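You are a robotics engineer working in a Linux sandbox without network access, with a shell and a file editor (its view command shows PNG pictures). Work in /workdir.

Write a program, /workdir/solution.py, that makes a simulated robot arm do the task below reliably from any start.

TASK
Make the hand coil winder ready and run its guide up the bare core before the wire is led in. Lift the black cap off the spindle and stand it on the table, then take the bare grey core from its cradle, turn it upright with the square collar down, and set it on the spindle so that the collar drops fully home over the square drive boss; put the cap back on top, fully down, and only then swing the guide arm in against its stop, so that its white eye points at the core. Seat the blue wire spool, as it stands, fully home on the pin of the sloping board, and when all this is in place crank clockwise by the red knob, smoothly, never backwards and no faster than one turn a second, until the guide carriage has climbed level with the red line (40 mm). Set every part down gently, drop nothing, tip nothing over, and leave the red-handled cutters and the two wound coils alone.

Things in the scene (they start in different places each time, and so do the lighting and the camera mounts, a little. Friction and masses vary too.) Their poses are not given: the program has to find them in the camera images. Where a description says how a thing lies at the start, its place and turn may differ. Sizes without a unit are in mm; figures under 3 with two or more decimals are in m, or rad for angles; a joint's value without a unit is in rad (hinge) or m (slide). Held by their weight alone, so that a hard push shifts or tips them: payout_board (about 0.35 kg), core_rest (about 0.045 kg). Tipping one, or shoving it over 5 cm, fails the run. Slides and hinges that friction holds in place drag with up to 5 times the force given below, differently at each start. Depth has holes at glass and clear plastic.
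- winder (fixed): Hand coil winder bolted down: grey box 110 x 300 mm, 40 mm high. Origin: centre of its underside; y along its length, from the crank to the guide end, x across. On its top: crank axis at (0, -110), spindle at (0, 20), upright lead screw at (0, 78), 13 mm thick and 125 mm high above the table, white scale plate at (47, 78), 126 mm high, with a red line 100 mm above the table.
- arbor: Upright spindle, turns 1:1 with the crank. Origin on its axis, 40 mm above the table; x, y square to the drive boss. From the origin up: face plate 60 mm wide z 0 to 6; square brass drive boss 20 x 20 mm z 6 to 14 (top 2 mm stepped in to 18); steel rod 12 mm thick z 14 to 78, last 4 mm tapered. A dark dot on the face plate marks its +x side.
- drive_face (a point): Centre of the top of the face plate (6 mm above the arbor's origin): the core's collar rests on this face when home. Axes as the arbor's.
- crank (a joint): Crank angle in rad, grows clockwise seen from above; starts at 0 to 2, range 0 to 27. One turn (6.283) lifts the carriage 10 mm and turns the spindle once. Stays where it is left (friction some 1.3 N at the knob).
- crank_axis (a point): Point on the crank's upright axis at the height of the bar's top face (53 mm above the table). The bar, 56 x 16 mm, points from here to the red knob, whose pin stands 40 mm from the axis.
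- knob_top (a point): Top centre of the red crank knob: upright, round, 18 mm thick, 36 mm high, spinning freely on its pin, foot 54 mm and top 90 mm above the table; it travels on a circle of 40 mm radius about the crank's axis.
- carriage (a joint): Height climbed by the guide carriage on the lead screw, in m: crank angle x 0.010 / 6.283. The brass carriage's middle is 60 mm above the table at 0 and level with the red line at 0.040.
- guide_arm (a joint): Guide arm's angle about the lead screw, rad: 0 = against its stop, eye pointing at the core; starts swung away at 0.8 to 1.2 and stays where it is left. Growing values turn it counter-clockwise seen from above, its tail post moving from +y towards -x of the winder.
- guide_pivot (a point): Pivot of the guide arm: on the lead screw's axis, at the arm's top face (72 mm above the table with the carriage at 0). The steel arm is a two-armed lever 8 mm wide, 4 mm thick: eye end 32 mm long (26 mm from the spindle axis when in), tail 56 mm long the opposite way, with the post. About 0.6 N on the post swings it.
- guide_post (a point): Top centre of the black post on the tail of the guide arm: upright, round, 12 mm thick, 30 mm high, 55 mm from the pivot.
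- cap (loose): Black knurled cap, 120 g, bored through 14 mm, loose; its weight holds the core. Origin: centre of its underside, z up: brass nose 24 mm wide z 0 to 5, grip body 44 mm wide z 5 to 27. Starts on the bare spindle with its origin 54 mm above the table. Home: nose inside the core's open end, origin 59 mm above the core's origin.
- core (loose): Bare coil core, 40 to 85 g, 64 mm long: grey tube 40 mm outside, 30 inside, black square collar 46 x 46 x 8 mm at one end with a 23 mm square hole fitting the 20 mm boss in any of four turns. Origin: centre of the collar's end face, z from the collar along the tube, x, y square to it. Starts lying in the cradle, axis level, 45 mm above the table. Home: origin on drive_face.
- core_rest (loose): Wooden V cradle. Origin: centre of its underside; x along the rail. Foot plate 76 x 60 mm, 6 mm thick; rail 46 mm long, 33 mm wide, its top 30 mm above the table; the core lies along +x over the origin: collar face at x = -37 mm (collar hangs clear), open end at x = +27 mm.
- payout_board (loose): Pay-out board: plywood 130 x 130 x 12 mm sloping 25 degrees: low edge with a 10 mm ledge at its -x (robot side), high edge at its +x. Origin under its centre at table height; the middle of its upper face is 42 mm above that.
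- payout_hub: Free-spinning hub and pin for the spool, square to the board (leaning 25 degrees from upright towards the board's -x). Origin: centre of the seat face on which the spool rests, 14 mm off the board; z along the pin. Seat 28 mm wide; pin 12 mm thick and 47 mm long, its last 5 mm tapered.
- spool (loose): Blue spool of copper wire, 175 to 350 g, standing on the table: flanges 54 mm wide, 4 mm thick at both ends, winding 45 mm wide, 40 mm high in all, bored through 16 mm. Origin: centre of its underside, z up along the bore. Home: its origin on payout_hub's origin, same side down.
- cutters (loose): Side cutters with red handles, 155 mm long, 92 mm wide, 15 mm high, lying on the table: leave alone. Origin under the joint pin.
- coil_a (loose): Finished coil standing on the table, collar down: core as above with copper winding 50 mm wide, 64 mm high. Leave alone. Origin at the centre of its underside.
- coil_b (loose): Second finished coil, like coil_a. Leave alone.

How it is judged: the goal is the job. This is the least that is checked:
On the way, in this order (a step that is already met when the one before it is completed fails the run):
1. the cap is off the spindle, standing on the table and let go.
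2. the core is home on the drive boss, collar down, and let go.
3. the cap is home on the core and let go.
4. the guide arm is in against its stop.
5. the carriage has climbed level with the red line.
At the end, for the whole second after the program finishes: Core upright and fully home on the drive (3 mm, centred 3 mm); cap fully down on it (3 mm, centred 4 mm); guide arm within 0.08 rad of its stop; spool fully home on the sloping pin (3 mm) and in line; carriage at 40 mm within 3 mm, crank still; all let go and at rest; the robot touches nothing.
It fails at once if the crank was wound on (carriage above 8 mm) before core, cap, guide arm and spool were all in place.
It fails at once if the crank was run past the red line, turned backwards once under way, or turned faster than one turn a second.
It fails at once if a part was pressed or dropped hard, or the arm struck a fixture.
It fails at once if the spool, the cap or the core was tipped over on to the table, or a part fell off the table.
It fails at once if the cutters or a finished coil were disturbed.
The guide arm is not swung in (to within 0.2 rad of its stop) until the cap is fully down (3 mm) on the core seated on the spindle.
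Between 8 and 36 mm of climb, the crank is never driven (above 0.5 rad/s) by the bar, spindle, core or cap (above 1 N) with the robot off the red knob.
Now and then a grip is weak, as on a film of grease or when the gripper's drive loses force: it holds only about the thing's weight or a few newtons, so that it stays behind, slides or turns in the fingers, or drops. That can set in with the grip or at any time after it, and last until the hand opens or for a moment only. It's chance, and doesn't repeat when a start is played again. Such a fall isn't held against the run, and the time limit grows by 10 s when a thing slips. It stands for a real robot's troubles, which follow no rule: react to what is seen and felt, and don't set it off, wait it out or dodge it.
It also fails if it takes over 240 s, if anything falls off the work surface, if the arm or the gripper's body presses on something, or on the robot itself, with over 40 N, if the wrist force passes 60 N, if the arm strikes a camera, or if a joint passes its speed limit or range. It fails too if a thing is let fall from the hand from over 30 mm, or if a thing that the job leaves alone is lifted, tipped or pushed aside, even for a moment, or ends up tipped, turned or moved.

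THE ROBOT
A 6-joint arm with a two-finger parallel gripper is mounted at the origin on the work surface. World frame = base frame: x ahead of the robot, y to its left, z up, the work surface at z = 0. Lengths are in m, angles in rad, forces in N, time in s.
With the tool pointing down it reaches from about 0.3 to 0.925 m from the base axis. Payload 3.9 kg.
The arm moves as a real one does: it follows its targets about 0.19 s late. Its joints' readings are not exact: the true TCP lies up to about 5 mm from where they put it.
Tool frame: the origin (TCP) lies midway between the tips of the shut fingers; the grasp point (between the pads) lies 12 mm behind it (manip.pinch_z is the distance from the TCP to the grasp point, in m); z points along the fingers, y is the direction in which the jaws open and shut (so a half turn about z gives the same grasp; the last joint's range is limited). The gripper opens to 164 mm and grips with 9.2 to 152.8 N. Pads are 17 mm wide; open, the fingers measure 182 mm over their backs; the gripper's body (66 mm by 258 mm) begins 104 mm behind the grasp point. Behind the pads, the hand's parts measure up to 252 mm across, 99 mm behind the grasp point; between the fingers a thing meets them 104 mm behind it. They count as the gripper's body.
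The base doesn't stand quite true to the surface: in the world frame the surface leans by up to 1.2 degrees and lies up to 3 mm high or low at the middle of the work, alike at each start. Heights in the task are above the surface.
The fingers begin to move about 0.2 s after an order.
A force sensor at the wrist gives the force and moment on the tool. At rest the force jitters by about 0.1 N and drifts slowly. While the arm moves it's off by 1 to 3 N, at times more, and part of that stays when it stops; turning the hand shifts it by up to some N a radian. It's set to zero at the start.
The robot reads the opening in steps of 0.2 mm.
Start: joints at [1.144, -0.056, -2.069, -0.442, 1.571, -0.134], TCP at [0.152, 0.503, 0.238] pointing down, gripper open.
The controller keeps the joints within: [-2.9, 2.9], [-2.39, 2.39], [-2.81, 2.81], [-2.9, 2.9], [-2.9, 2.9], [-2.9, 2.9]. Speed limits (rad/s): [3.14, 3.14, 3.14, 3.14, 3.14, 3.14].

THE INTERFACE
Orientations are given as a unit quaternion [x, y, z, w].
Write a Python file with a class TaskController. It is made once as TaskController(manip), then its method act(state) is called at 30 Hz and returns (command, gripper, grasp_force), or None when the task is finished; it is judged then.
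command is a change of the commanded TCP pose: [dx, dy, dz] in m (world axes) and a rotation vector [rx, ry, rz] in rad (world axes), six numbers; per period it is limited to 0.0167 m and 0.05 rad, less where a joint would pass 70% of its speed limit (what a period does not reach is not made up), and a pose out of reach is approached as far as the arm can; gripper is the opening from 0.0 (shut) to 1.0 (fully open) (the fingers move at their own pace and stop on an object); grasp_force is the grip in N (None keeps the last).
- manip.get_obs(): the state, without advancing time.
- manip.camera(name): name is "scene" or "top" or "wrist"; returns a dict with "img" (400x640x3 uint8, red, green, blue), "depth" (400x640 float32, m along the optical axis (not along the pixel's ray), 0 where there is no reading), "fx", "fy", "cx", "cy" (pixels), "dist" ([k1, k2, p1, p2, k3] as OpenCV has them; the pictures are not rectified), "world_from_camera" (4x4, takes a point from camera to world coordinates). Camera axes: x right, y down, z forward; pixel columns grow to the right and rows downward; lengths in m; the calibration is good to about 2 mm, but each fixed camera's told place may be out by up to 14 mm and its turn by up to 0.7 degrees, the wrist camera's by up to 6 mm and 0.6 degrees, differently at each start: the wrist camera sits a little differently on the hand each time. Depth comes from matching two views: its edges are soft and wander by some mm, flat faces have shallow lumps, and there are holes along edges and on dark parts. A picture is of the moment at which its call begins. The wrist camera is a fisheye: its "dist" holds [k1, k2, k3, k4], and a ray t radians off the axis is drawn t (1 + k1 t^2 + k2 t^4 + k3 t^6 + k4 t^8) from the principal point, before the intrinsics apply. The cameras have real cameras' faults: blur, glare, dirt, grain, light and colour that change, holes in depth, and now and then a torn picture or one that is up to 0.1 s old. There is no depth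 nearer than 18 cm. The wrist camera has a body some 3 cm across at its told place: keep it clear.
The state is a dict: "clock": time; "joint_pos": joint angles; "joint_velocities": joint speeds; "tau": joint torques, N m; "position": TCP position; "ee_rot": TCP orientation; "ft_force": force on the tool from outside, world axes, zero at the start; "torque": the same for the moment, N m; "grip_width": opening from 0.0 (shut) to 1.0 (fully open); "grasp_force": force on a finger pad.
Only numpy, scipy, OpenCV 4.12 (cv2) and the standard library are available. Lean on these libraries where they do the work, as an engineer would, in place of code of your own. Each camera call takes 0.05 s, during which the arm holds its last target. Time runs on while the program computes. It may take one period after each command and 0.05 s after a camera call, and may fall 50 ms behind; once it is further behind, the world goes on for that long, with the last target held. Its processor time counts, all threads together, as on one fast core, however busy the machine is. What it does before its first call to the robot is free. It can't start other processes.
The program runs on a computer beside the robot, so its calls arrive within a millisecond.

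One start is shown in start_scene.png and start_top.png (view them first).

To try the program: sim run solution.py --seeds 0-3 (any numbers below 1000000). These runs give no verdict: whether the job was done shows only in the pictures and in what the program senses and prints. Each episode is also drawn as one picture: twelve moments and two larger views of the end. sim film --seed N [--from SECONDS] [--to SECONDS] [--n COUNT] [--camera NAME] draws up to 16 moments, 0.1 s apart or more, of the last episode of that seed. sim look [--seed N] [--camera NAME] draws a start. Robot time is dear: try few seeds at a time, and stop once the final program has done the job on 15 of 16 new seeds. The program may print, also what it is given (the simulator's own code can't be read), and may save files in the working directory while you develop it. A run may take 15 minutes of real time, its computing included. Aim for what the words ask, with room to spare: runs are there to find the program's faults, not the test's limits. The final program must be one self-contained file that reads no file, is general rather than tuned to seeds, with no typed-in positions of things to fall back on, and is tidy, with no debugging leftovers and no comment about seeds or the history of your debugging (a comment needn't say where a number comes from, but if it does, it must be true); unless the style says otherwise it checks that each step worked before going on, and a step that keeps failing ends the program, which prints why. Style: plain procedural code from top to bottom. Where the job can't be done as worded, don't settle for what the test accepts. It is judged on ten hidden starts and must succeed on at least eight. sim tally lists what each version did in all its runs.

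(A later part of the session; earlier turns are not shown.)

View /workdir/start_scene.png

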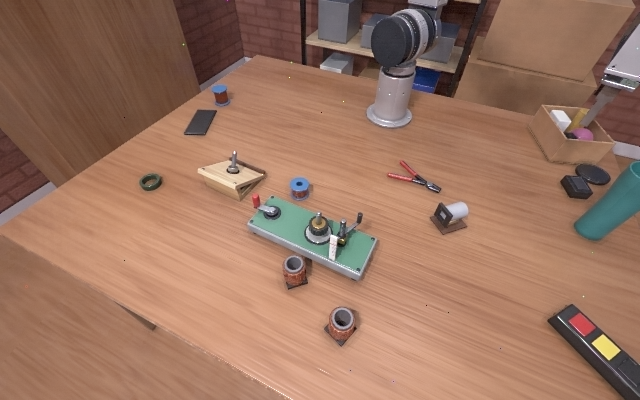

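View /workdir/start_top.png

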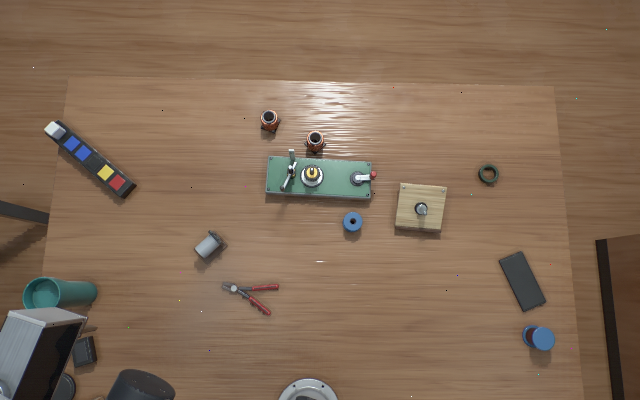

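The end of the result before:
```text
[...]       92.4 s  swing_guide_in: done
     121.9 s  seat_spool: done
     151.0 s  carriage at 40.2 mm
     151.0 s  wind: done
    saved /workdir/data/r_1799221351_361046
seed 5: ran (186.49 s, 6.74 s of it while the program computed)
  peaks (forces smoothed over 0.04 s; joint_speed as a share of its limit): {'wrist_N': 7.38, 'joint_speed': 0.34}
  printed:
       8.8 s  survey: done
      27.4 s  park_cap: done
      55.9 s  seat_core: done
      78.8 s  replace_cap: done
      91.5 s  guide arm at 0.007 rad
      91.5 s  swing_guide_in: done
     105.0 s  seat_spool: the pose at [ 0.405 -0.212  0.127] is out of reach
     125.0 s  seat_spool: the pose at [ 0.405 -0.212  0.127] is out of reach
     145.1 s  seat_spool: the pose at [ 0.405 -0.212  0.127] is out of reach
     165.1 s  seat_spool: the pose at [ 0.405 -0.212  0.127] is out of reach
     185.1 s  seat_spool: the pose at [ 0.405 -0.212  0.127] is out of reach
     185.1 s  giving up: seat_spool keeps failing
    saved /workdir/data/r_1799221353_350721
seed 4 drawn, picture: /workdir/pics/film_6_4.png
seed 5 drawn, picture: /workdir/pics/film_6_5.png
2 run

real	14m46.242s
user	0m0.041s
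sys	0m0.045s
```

```bash
cd /workdir; python3 - <<'EOF'
exec(open('dev/rev.py').read())
L=load(-2); fits(L,size=240,n=8); plot(L); phases(L,99,152)
w=np.array(L['wall']); print(w[:,2].round(1), 'camera total',w[:,2].sum(),'wall',w[-1,1]-w[0,1],'sim',w[-1,0])
for k in (-2,-1):
  L=load(k)
  print([ (i,)+tuple(round(float(np.abs(r[0].astype(int)-s['img']).mean()),1) for r in s['raw']) for i,(n,st,s) in enumerate(L['shots'])])
print([ (f[1],f[3][:3,3],f[3][:3,2]) for f in L['fits'] if f[1]=='BOARD'][1])
EOF
```

View /workdir/pics/film_6_4.png

View /workdir/pics/f.png

View /workdir/pics/a.png

```text
  9.6  2 WINDER  [608.44  56.43   2.29] z [-0.31  0.42] yaw -7.3 tool [ 81.12  42.37 188.4 ] [-0.36 -0.39] [0.77 0.01]
  9.6  2 CRANK   [594.03 -52.92  56.14] z [-0.31  0.42] yaw -63.9 tool [ 78.22 152.62 134.54] [-0.36 -0.39] [0.67 0.06]
  9.6  1 CORE    [546.97 275.69  45.28] z [-14.62  55.4 ] yaw -129.7 tool [ 35.67   5.9  145.16] [ 55.4  -14.61] [0.54 0.01]
 11.9  4 CAP     [610.17  76.53  55.97] z [-0.31  0.42] yaw -64.0 tool [20.26  0.53 86.31] [ 0.   -0.01] [0.71 0.03]
 13.0  5 CAP     [610.24  76.2   55.88] z [-0.31  0.43] yaw -64.4 tool [ 0.3  -0.12 56.07] [0. 0.] [0.69 0.02]
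 18.7  6 CAP     [610.38  76.53  62.88] z [-0.27 -0.34] yaw -64.5 tool [-0.4  -0.22  5.82] [ 0.74 -0.13] [0.53 0.  ]
 23.4  7 CAP     [465.19 119.69  41.28] z [-0.29  0.98] yaw -64.6 tool [-0.1  -0.28  5.8 ] [0.19 0.02] [0.54 0.  ]
 24.5  8 CAP     [464.86 120.05  10.99] z [-0.06  0.3 ] yaw -64.7 tool [-0.19 -0.1   5.81] [ 0.28 -0.26] [0.51 0.  ]
 28.3  9 CAP     [465.74 119.65   1.34] z [-0.32  0.38] yaw -64.4 tool [-0.12 -1.02 65.49] [0.33 0.02] [0.85 0.01]
 31.7 10 CORE    [546.47 275.42  44.84] z [-14.87  55.33] yaw -26.0 tool [49.28  0.81 98.9 ] [-40.27   0.25] [0.6  0.01]
 32.9 11 CORE    [546.79 275.32  45.01] z [-14.82  55.35] yaw -30.2 tool [30.16 -0.41 68.08] [-40.58  -0.07] [0.59 0.  ]
 38.7 12 CORE    [547.02 275.34  51.94] z [-14.92  55.32] yaw 4.8 tool [29.59 -0.26 18.15] [-40.35   0.11] [0.45 0.  ]
 43.4 13 CORE    [610.41  77.33 136.31] z [-0.43  0.35] yaw 115.9 tool [29.64 -0.37 18.08] [-40.34   0.25] [0.45 0.  ]
 43.4 13 WINDER  [607.43  55.97   1.12] z [-0.22  0.57] yaw -7.3 tool [136.73  11.78 102.5 ] [-40.42  -0.04] [0.45 0.  ]
 46.9 14 CORE    [609.62  76.89 106.86] z [-0.37  0.5 ] yaw 116.1 tool [29.63 -0.48 18.05] [-40.35   0.42] [0.46 0.  ]
 46.9 14 WINDER  [607.4   56.09   1.17] z [-0.22  0.57] yaw -7.3 tool [115.92  10.27  81.67] [-40.35   0.25] [0.51 0.  ]
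 49.9 15 CORE    [609.64  76.39  60.04] z [-0.14  0.71] yaw 116.2 tool [29.63 -0.37 17.98] [-40.41   0.27] [0.46 0.  ]
 49.9 15 WINDER  [607.35  56.66   1.16] z [-0.22  0.55] yaw -7.3 tool [82.62 10.06 48.72] [-40.34   0.42] [0.45 0.  ]
 54.0 16 CORE    [610.17  77.01  47.26] z [-0.36  0.59] yaw 116.0 tool [29.68 -0.4  17.91] [-40.48   0.32] [0.47 0.  ]
 54.0 16 WINDER  [607.39  56.81   1.17] z [-0.22  0.57] yaw -7.3 tool [73.93 10.91 39.21] [-40.42   0.21] [0.42 0.  ]
 55.7 17 CORE    [610.06  76.96  46.65] z [-0.21  0.58] yaw 116.4 tool [30.52 -0.71 73.57] [-40.42   0.24] [0.56 0.  ]
 55.7 17 WINDER  [607.29  56.5    1.05] z [-0.21  0.58] yaw -7.3 tool [74.6  10.67 94.37] [-40.42   0.24] [0.53 0.  ]
 59.5 18 CAP     [465.52 119.79   1.27] z [-0.31  0.38] yaw -64.2 tool [19.85  0.34 86.  ] [-0.01 -0.02] [0.83 0.02]
 60.6 19 CAP     [465.59 119.75   1.14] z [-0.32  0.38] yaw -64.1 tool [ 0.07 -0.1  56.11] [0.01 0.01] [0.84 0.03]
 66.5 20 CAP     [465.75 119.9    7.94] z [-0.38  0.05] yaw -64.2 tool [-0.25 -0.23  6.07] [0.34 0.04] [0.53 0.  ]
 69.6 21 CAP     [615.8  122.17 138.7 ] z [-0.32  0.12] yaw -64.3 tool [-0.38 -0.2   6.  ] [0.63 0.02] [0.51 0.  ]
 69.6 21 WINDER  [608.17  56.33   1.83] z [-0.32  0.4 ] yaw -7.3 tool [ 64.19  -0.24 143.68] [0.36 0.05] [0.45 0.  ]
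 72.5 22 CAP     [610.14  77.02 123.68] z [-0.21  0.61] yaw -64.7 tool [-0.43 -0.15  6.04] [ 0.4  -0.09] [0.54 0.  ]
 72.5 22 WINDER  [608.14  56.08   1.89] z [-0.31  0.43] yaw -7.3 tool [ 18.5   -0.05 128.18] [ 0.6 -0. ] [0.47 0.  ]
 77.3 23 CAP     [610.48  76.78 107.08] z [-0.63  0.26] yaw -64.8 tool [-0.54 -0.34  6.  ] [0.6  0.18] [0.52 0.  ]
 77.3 23 WINDER  [608.09  56.18   1.79] z [-0.31  0.44] yaw -7.3 tool [ 18.77   0.28 111.56] [ 0.39 -0.11] [0.45 0.  ]
 79.0 24 CAP     [610.07  76.58 107.2 ] z [-0.32  0.43] yaw -65.1 tool [-0.3  -0.26 61.  ] [ 0.4  -0.07] [0.88 0.02]
 79.0 24 WINDER  [608.19  56.11   2.  ] z [-0.32  0.43] yaw -7.3 tool [ 18.79  -0.21 166.48] [ 0.4  -0.07] [0.49 0.  ]
 80.4 25 WINDER  [608.05  56.56   1.86] z [-0.31  0.38] yaw -7.3 tool [102.61   0.53 182.57] [ 0.06 -0.02] [0.49 0.  ]
 80.4 25 CAP     [609.88  77.01 107.14] z [-0.31  0.38] yaw -97.3 tool [82.82  0.63 77.15] [ 0.06 -0.02] [0.81 0.04]
 80.4 25 GUIDE   [617.07 134.48  75.02] z [-0.31  0.38] yaw 54.1 tool [ 24.68   1.03 108.87] [ 0.06 -0.02] [0.62 0.05]
 92.4 26 WINDER  [608.03  56.39   1.84] z [-0.31  0.38] yaw -7.3 tool [103.55   0.36 182.42] [ 0.03 -0.  ] [0.48 0.  ]
 92.4 26 CAP     [609.85  76.88 107.14] z [-0.31  0.38] yaw -97.2 tool [83.65  0.49 76.99] [ 0.03 -0.  ] [0.81 0.05]
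 92.4 26 GUIDE   [617.27 134.47  74.97] z [-0.31  0.38] yaw -7.3 tool [ 25.39   0.65 108.8 ] [ 0.03 -0.  ] [0.51 0.07]
 95.0 27 BOARD   [ 512.87 -285.87   59.4 ] z [-24.45   1.01] yaw -0.6 tool [ 40.2   -0.65 114.59] [ 2.45 24.05] [0.85 0.01]
 97.6 28 SPOOL   [433.23 -42.83   2.19] z [-0.3   0.51] yaw -0.2 tool [21.56  0.09 82.33] [-0.09 -0.02] [0.74 0.02]
 98.8 29 SPOOL   [433.72 -42.77   2.04] z [-0.29  0.54] yaw 0.1 tool [-0.08 -0.5  52.42] [-0.02  0.  ] [0.72 0.  ]
104.7 30 SPOOL   [434.03 -42.47   9.25] z [-0.29 -0.15] yaw -0.3 tool [-0.38 -0.6   2.61] [ 0.68 -0.07] [0.33 0.  ]
108.2 31 SPOOL   [ 490.08 -240.09  119.12] z [-24.62   1.18] yaw 0.3 tool [-0.24 -0.3   2.62] [0.54 0.13] [0.34 0.  ]
108.2 31 BOARD   [ 512.68 -286.02   59.09] z [-24.39   0.93] yaw -0.6 tool [44.07 -0.08 67.88] [ 0.75 -0.15] [0.75 0.01]
111.2 32 SPOOL   [ 491.3  -285.33  104.22] z [-24.66   0.98] yaw 0.1 tool [-0.11 -0.26  2.64] [0.52 0.43] [0.34 0.01]
111.2 32 BOARD   [ 512.68 -286.27   58.98] z [-24.38   0.99] yaw -0.7 tool [-0.47 -0.47 52.68] [0.48 0.12] [0.46 0.  ]
114.2 33 SPOOL   [ 496.59 -285.74   93.29] z [-24.22   1.24] yaw -0.2 tool [ 0.   -0.32  2.73] [0.25 0.29] [0.34 0.01]
114.2 33 BOARD   [ 512.67 -286.29   59.04] z [-24.39   0.85] yaw -0.7 tool [-0.44 -0.57 40.57] [0.66 0.43] [0.45 0.  ]
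117.5 34 SPOOL   [ 510.86 -285.35   62.88] z [-24.31   0.09] yaw -0.5 tool [-0.86 -0.22  2.48] [1.   0.11] [0.35 0.  ]
117.5 34 BOARD   [ 512.58 -286.15   58.87] z [-24.42   0.85] yaw -0.7 tool [-0.14 -0.16  6.85] [0.26 0.32] [0.42 0.  ]
120.2 35 SPOOL   [ 512.38 -286.24   59.11] z [-24.38   0.63] yaw -0.5 tool [-0.79  0.06  2.46] [1.22 0.03] [0.35 0.  ]
120.2 35 BOARD   [ 512.81 -286.15   58.89] z [-24.39   0.86] yaw -0.8 tool [-0.93 -0.22  2.84] [0.99 0.07] [0.41 0.  ]
121.9 36 SPOOL   [ 511.22 -286.83   58.33] z [-24.41   0.85] yaw -1.4 tool [ 0.01  1.05 57.78] [1.   0.11] [0.74 0.01]
121.9 36 BOARD   [ 512.89 -286.58   59.15] z [-24.38   0.88] yaw -0.7 tool [-0.45 -0.78 57.73] [0.96 0.08] [0.43 0.  ]
125.3 37 WINDER  [608.01  56.51   1.79] z [-0.31  0.38] yaw -7.3 tool [102.75   0.48 182.65] [ 0.05 -0.02] [0.49 0.  ]
125.3 37 CAP     [609.89  77.09 107.11] z [-0.31  0.38] yaw -96.7 tool [82.81  0.54 77.2 ] [ 0.05 -0.02] [0.8  0.04]
125.3 37 GUIDE   [617.37 134.85  74.91] z [-0.31  0.38] yaw -7.4 tool [ 24.35   0.69 109.01] [ 0.05 -0.02] [0.52 0.05]
127.3 38 WINDER  [608.36  55.59   1.78] z [-0.3   0.49] yaw -7.3 tool [-68.92   0.01 153.62] [-0.07 -0.01] [0.28 0.  ]
127.3 38 CRANK   [593.47 -52.84  55.6 ] z [-0.3   0.49] yaw -63.2 tool [ 40.88   0.68 100.52] [-0.07 -0.01] [0.5  0.05]
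128.6 39 CRANK   [593.18 -53.56  55.18] z [-0.3   0.49] yaw -62.9 tool [-32.21  22.52  55.43] [-0.07  0.  ] [0.16 0.02]
151.0 40 WINDER  [608.15  56.44   1.79] z [-0.31  0.38] yaw -7.3 tool [102.52   0.29 182.41] [ 0.04 -0.  ] [0.47 0.  ]
151.0 40 CAP     [609.96  76.95 107.14] z [-0.31  0.38] yaw -96.9 tool [82.65  0.46 76.92] [ 0.04 -0.  ] [0.81 0.03]
151.0 40 GUIDE   [617.17 134.81 113.48] z [-0.31  0.38] yaw -7.5 tool [24.38  0.66 70.18] [ 0.04 -0.  ] [0.57 0.03]
  99.2  0.0 seat_spool/fetch/take/grasp/open_jaws                F [0.9 0.5 0.2] [0.9 0.5 0.2] gap 64.9 0.0
  99.3  0.5 seat_spool/fetch/take/grasp/resting_force            F [ 0.6  0.5 -0.2] [0.8 0.8 0.2] gap 64.9 0.0
  99.8  2.4 seat_spool/fetch/take/grasp/slide                    F [-0.3 -0.8 -0.9] [1.6 1.4 0.9] gap 64.9 0.0
 102.2  0.5 seat_spool/fetch/take/grasp/resting_force            F [ 0.7  0.4 -0. ] [0.9 0.7 0.3] gap 64.9 0.0
 102.7  1.0 seat_spool/fetch/take/grasp/close_jaws               F [-1.5  0.5 -0.8] [1.4 1.3 8.3] gap 51.5 66.6
 103.7  0.6 seat_spool/fetch/take/slide                          F [ 0.2  0.2 -2.6] [ 1.2  0.9 -1. ] gap 51.5 66.4
 104.4  0.3 seat_spool/fetch/take/look                           F [ 0.6  0.4 -2.4] [ 0.9  0.6 -2.2] gap 51.5 66.4
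 104.7  0.8 seat_spool/fetch/take/slide                          F [ 0.1  0.3 -3.2] [ 1.1  1.  -2. ] gap 51.5 66.4
 105.5  2.3 seat_spool/carry/travel/move                         F [-1.  -1.3 -4.4] [2.8 2.6 0.3] gap 51.5 66.4
 107.8  0.4 seat_spool/thread/look                               F [ 0.5  0.2 -2.3] [ 1.   0.5 -1.5] gap 51.5 66.4
 108.2  0.9 seat_spool/thread/move                               F [-0.6 -0.3 -2.8] [ 1.   1.5 -1.4] gap 51.5 66.4
 109.2  0.6 seat_spool/thread/resting_force                      F [ 0.2 -0.9 -2.3] [ 1.2  0.7 -2. ] gap 51.5 66.4
 109.9  1.0 seat_spool/thread/slide                              F [ 0.   0.2 -2.7] [ 1.3  1.1 -1.5] gap 51.5 66.4
 110.9  0.3 seat_spool/thread/look                               F [ 0.4  0.4 -2.1] [ 0.6  0.5 -1.9] gap 51.5 66.4
 111.2  0.4 seat_spool/thread/move                               F [ 0.3  0.4 -2.4] [ 0.7  0.5 -1.5] gap 51.5 66.4
 111.6  0.5 seat_spool/thread/resting_force                      F [ 0.2  0.2 -2.3] [ 0.5  0.7 -1.9] gap 51.5 66.4
 112.2  1.7 seat_spool/thread/slide                              F [ 0.1  0.  -2.3] [ 1.   0.9 -1.6] gap 51.5 66.4
 113.9  0.3 seat_spool/thread/look                               F [ 0.2  0.6 -2.2] [ 0.4  0.8 -2. ] gap 51.5 66.4
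 114.2  0.4 seat_spool/thread/move                               F [ 0.2  0.5 -2.1] [ 0.3  0.8 -2. ] gap 51.5 66.4
 114.6  0.5 seat_spool/thread/resting_force                      F [ 0.3  0.5 -2.4] [ 0.8  0.9 -1.6] gap 51.5 66.4
 115.2  2.0 seat_spool/thread/slide                              F [ 0.1 -0.1 -2.4] [ 1.1  1.2 -1.6] gap 51.5 66.4
 117.2  0.3 seat_spool/thread/look                               F [ 0.6  0.4 -2. ] [ 0.7  0.7 -1.8] gap 51.5 66.4
 117.5  0.4 seat_spool/thread/move                               F [ 0.4  0.4 -2.2] [ 0.7  0.7 -1.9] gap 51.5 66.4
 117.9  0.6 seat_spool/thread/resting_force                      F [ 0.4  0.3 -2.1] [ 1.   0.5 -1.8] gap 51.5 66.4
 118.5  1.2 seat_spool/thread/slide                              F [-1.   0.1 -2.5] [0.9 1.2 1.4] gap 51.5 66.9
 119.8  0.3 seat_spool/thread/look                               F [-1.4  0.2  0.8] [-0.2  1.5  2.5] gap 51.5 66.8
 120.2  0.5 seat_spool/thread/let_go/open_jaws                   F [-2.1  0.2 -2.2] [0.8 1.  4.4] gap 55.3 0.3
 120.7  0.7 seat_spool/thread/let_go/move                        F [ 0.  -0.4 -1.7] [2.7 1.5 1.1] gap 57.5 0.0
 121.5  0.4 seat_spool/thread/look                               F [ 0.5  0.3 -0.1] [1.3 1.3 0.8] gap 57.5 0.0
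 121.9  2.9 wind/look_at_guide/travel/move                       F [-1.1 -2.6 -2.5] [2.6 2.8 1.9] gap 30.0 0.0
 124.9  0.4 wind/look_at_guide/look                              F [ 0.1  0.3 -0.5] [1.1 2.2 0.5] gap 30.0 0.0
 125.3  1.5 wind/travel/move                                     F [-0.7 -1.5 -1.3] [3.1 3.3 1.9] gap 30.0 0.0
 126.9  0.4 wind/look                                            F [ 0.5  0.1 -0.7] [1.6 0.9 0.3] gap 30.0 0.0
 127.3  0.9 wind/move                                            F [-0.3 -0.8 -2. ] [2.4 2.3 1.4] gap 30.0 0.0
 128.2  0.4 wind/look                                            F [ 0.  -1.5 -0.9] [1.9 0.5 0.2] gap 30.0 0.0
 128.6  0.4 wind/grasp/move                                      F [ 0.4  0.4 -0.2] [0.6 0.6 0.1] gap 30.0 0.0
 129.1  0.0 wind/grasp/open_jaws                                 F [0.6 0.7 0. ] [0.6 0.7 0. ] gap 30.0 0.0
 129.1  0.5 wind/grasp/resting_force                             F [0.4 0.2 0. ] [0.8 0.7 0.2] gap 30.0 0.0
 129.6  2.0 wind/grasp/slide                                     F [ 0.1 -0.3 -0.6] [1.3 0.9 1. ] gap 30.0 0.0
 131.6  0.7 wind/grasp/resting_force                             F [ 0.6  0.1 -0.1] [0.9 0.4 0.4] gap 30.0 0.0
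 132.3  1.0 wind/grasp/close_jaws                                F [ 0.7  0.2 -0.1] [1.5 0.6 0.4] gap 17.2 40.0
 133.3 14.8 wind/turn_crank                                      F [ -4.8  -6.1 -13.1] [8.6 6.6 7.3] gap 17.2 40.0
 148.1  0.3 wind/let_go/open_jaws                                F [-1.   0.2 -0.3] [0.8 2.  3.1] gap 23.5 0.0
 148.4  0.6 wind/let_go/move                                     F [-0.6 -0.2 -1.1] [1.9 1.4 1.1] gap 25.3 0.0
 149.1  1.5 wind/look_at_guide/travel/move                       F [-0.5 -1.2 -1.8] [2.  2.6 1.8] gap 30.0 0.0
 150.6  0.4 wind/look_at_guide/look                              F [ 0.1  0.3 -0.3] [1.5 2.7 1. ] gap 30.0 0.0
 151.0  0.0                                                      F [0.4 0.4 0.2] [0.4 0.4 0.2] gap 30.0 0.0
[7.9 4.8 4.5 4.2 4.  3.4 3.7 4.  3.5 4.4 4.3 3.9 4.6 4.3 4.5 4.3 3.3 3.9 3.2 3.6 3.7 4.8 3.3 3.8 3.6 3.8 3.7 4.4 4.6 4.5 4.6 3.7 3.9 4.  3.1 4.8 3.9 5.  4.1 4.  4.4] camera total 170.32448291778564 wall 699.1204679012299 sim 151.0333
[(0, 2.4, 2.4, 13.4), (1, 0.4, 0.2, 0.4), (2, 0.3, 0.2, 0.3), (3, 0.3, 0.3, 0.3), (4, 0.4, 0.2, 0.4), (5, 0.3, 0.2, 0.3), (6, 0.3, 0.2, 0.3), (7, 0.4, 0.2, 0.4), (8, 0.3, 0.2, 0.3), (9, 0.4, 0.3, 0.4), (10, 0.6, 0.3, 0.5), (11, 0.4, 0.3, 0.4), (12, 0.4, 0.3, 0.4), (13, 0.4, 0.2, 0.3), (14, 0.3, 0.2, 0.3), (15, 0.3, 0.2, 0.3), (16, 0.2, 0.2, 0.2), (17, 0.3, 0.3, 0.4), (18, 0.5, 0.3, 0.4), (19, 0.4, 0.2, 0.3), (20, 0.3, 0.2, 0.3), (21, 1.1, 0.3, 0.6), (22, 0.3, 0.3, 0.3), (23, 0.4, 0.2, 0.4), (24, 0.4, 0.3, 0.4), (25, 0.4, 0.3, 0.4), (26, 0.4, 0.3, 0.4), (27, 0.2, 0.1, 0.2), (28, 0.3, 0.2, 0.3), (29, 0.3, 0.2, 0.3), (30, 0.3, 0.2, 0.3), (31, 0.2, 0.1, 0.2), (32, 0.2, 0.2, 0.2), (33, 0.2, 0.2, 0.2), (34, 0.2, 0.2, 0.2), (35, 0.3, 0.2, 0.2), (36, 0.2, 0.2, 0.2), (37, 0.4, 0.3, 0.3), (38, 0.3, 0.2, 0.3), (39, 0.7, 0.2, 0.4), (40, 0.4, 0.3, 0.4)]
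[(0, 0.9, 0.0, 6.2), (1, 0.6, 0.4, 0.5), (2, 0.5, 0.3, 0.5), (3, 0.4, 0.4, 0.4), (4, 0.5, 0.4, 0.4), (5, 0.4, 0.4, 0.4), (6, 0.5, 0.4, 0.5), (7, 0.5, 0.4, 0.5), (8, 0.5, 0.5, 0.5), (9, 0.4, 0.4, 0.4), (10, 0.5, 0.5, 0.5), (11, 0.5, 0.5, 0.5), (12, 0.5, 0.5, 0.5), (13, 0.4, 0.4, 0.4), (14, 0.4, 0.4, 0.4), (15, 0.4, 0.4, 0.4), (16, 0.6, 0.4, 0.6), (17, 0.4, 0.4, 0.5), (18, 0.5, 0.4, 0.5), (19, 0.4, 0.4, 0.4), (20, 0.5, 0.5, 0.5), (21, 0.5, 0.4, 0.5), (22, 0.4, 0.4, 0.4), (23, 0.5, 0.4, 0.5), (24, 0.4, 0.4, 0.4), (25, 0.5, 0.4, 0.4), (26, 0.4, 0.4, 0.4), (27, 0.3, 0.3, 0.3), (28, 0.5, 0.4, 0.4), (29, 0.4, 0.4, 0.4), (30, 0.5, 0.5, 0.5), (31, 0.5, 0.4, 0.5), (32, 0.5, 0.5, 0.5), (33, 0.4, 0.4, 0.4), (34, 0.3, 0.3, 0.3), (35, 0.5, 0.4, 0.4), (36, 0.4, 0.4, 0.4), (37, 0.5, 0.5, 0.5), (38, 0.5, 0.4, 0.5), (39, 0.5, 0.5, 0.5), (40, 0.4, 0.4, 0.4), (41, 0.3, 0.3, 0.3), (42, 0.4, 0.4, 0.4), (43, 0.4, 0.4, 0.4), (44, 0.5, 0.5, 0.5), (45, 0.5, 0.4, 0.5), (46, 0.5, 0.5, 0.5), (47, 0.4, 0.4, 0.4), (48, 0.4, 0.3, 0.3), (49, 0.5, 0.4, 0.5), (50, 0.4, 0.4, 0.4), (51, 0.5, 0.5, 0.5), (52, 0.5, 0.4, 0.5), (53, 0.5, 0.5, 0.5), (54, 0.4, 0.4, 0.4), (55, 0.3, 0.3, 0.3), (56, 0.5, 0.4, 0.5), (57, 0.4, 0.4, 0.5), (58, 0.5, 0.5, 0.5)]
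('BOARD', array([ 0.43, -0.26,  0.06]), array([-0.42,  0.08,  0.9 ]))
```

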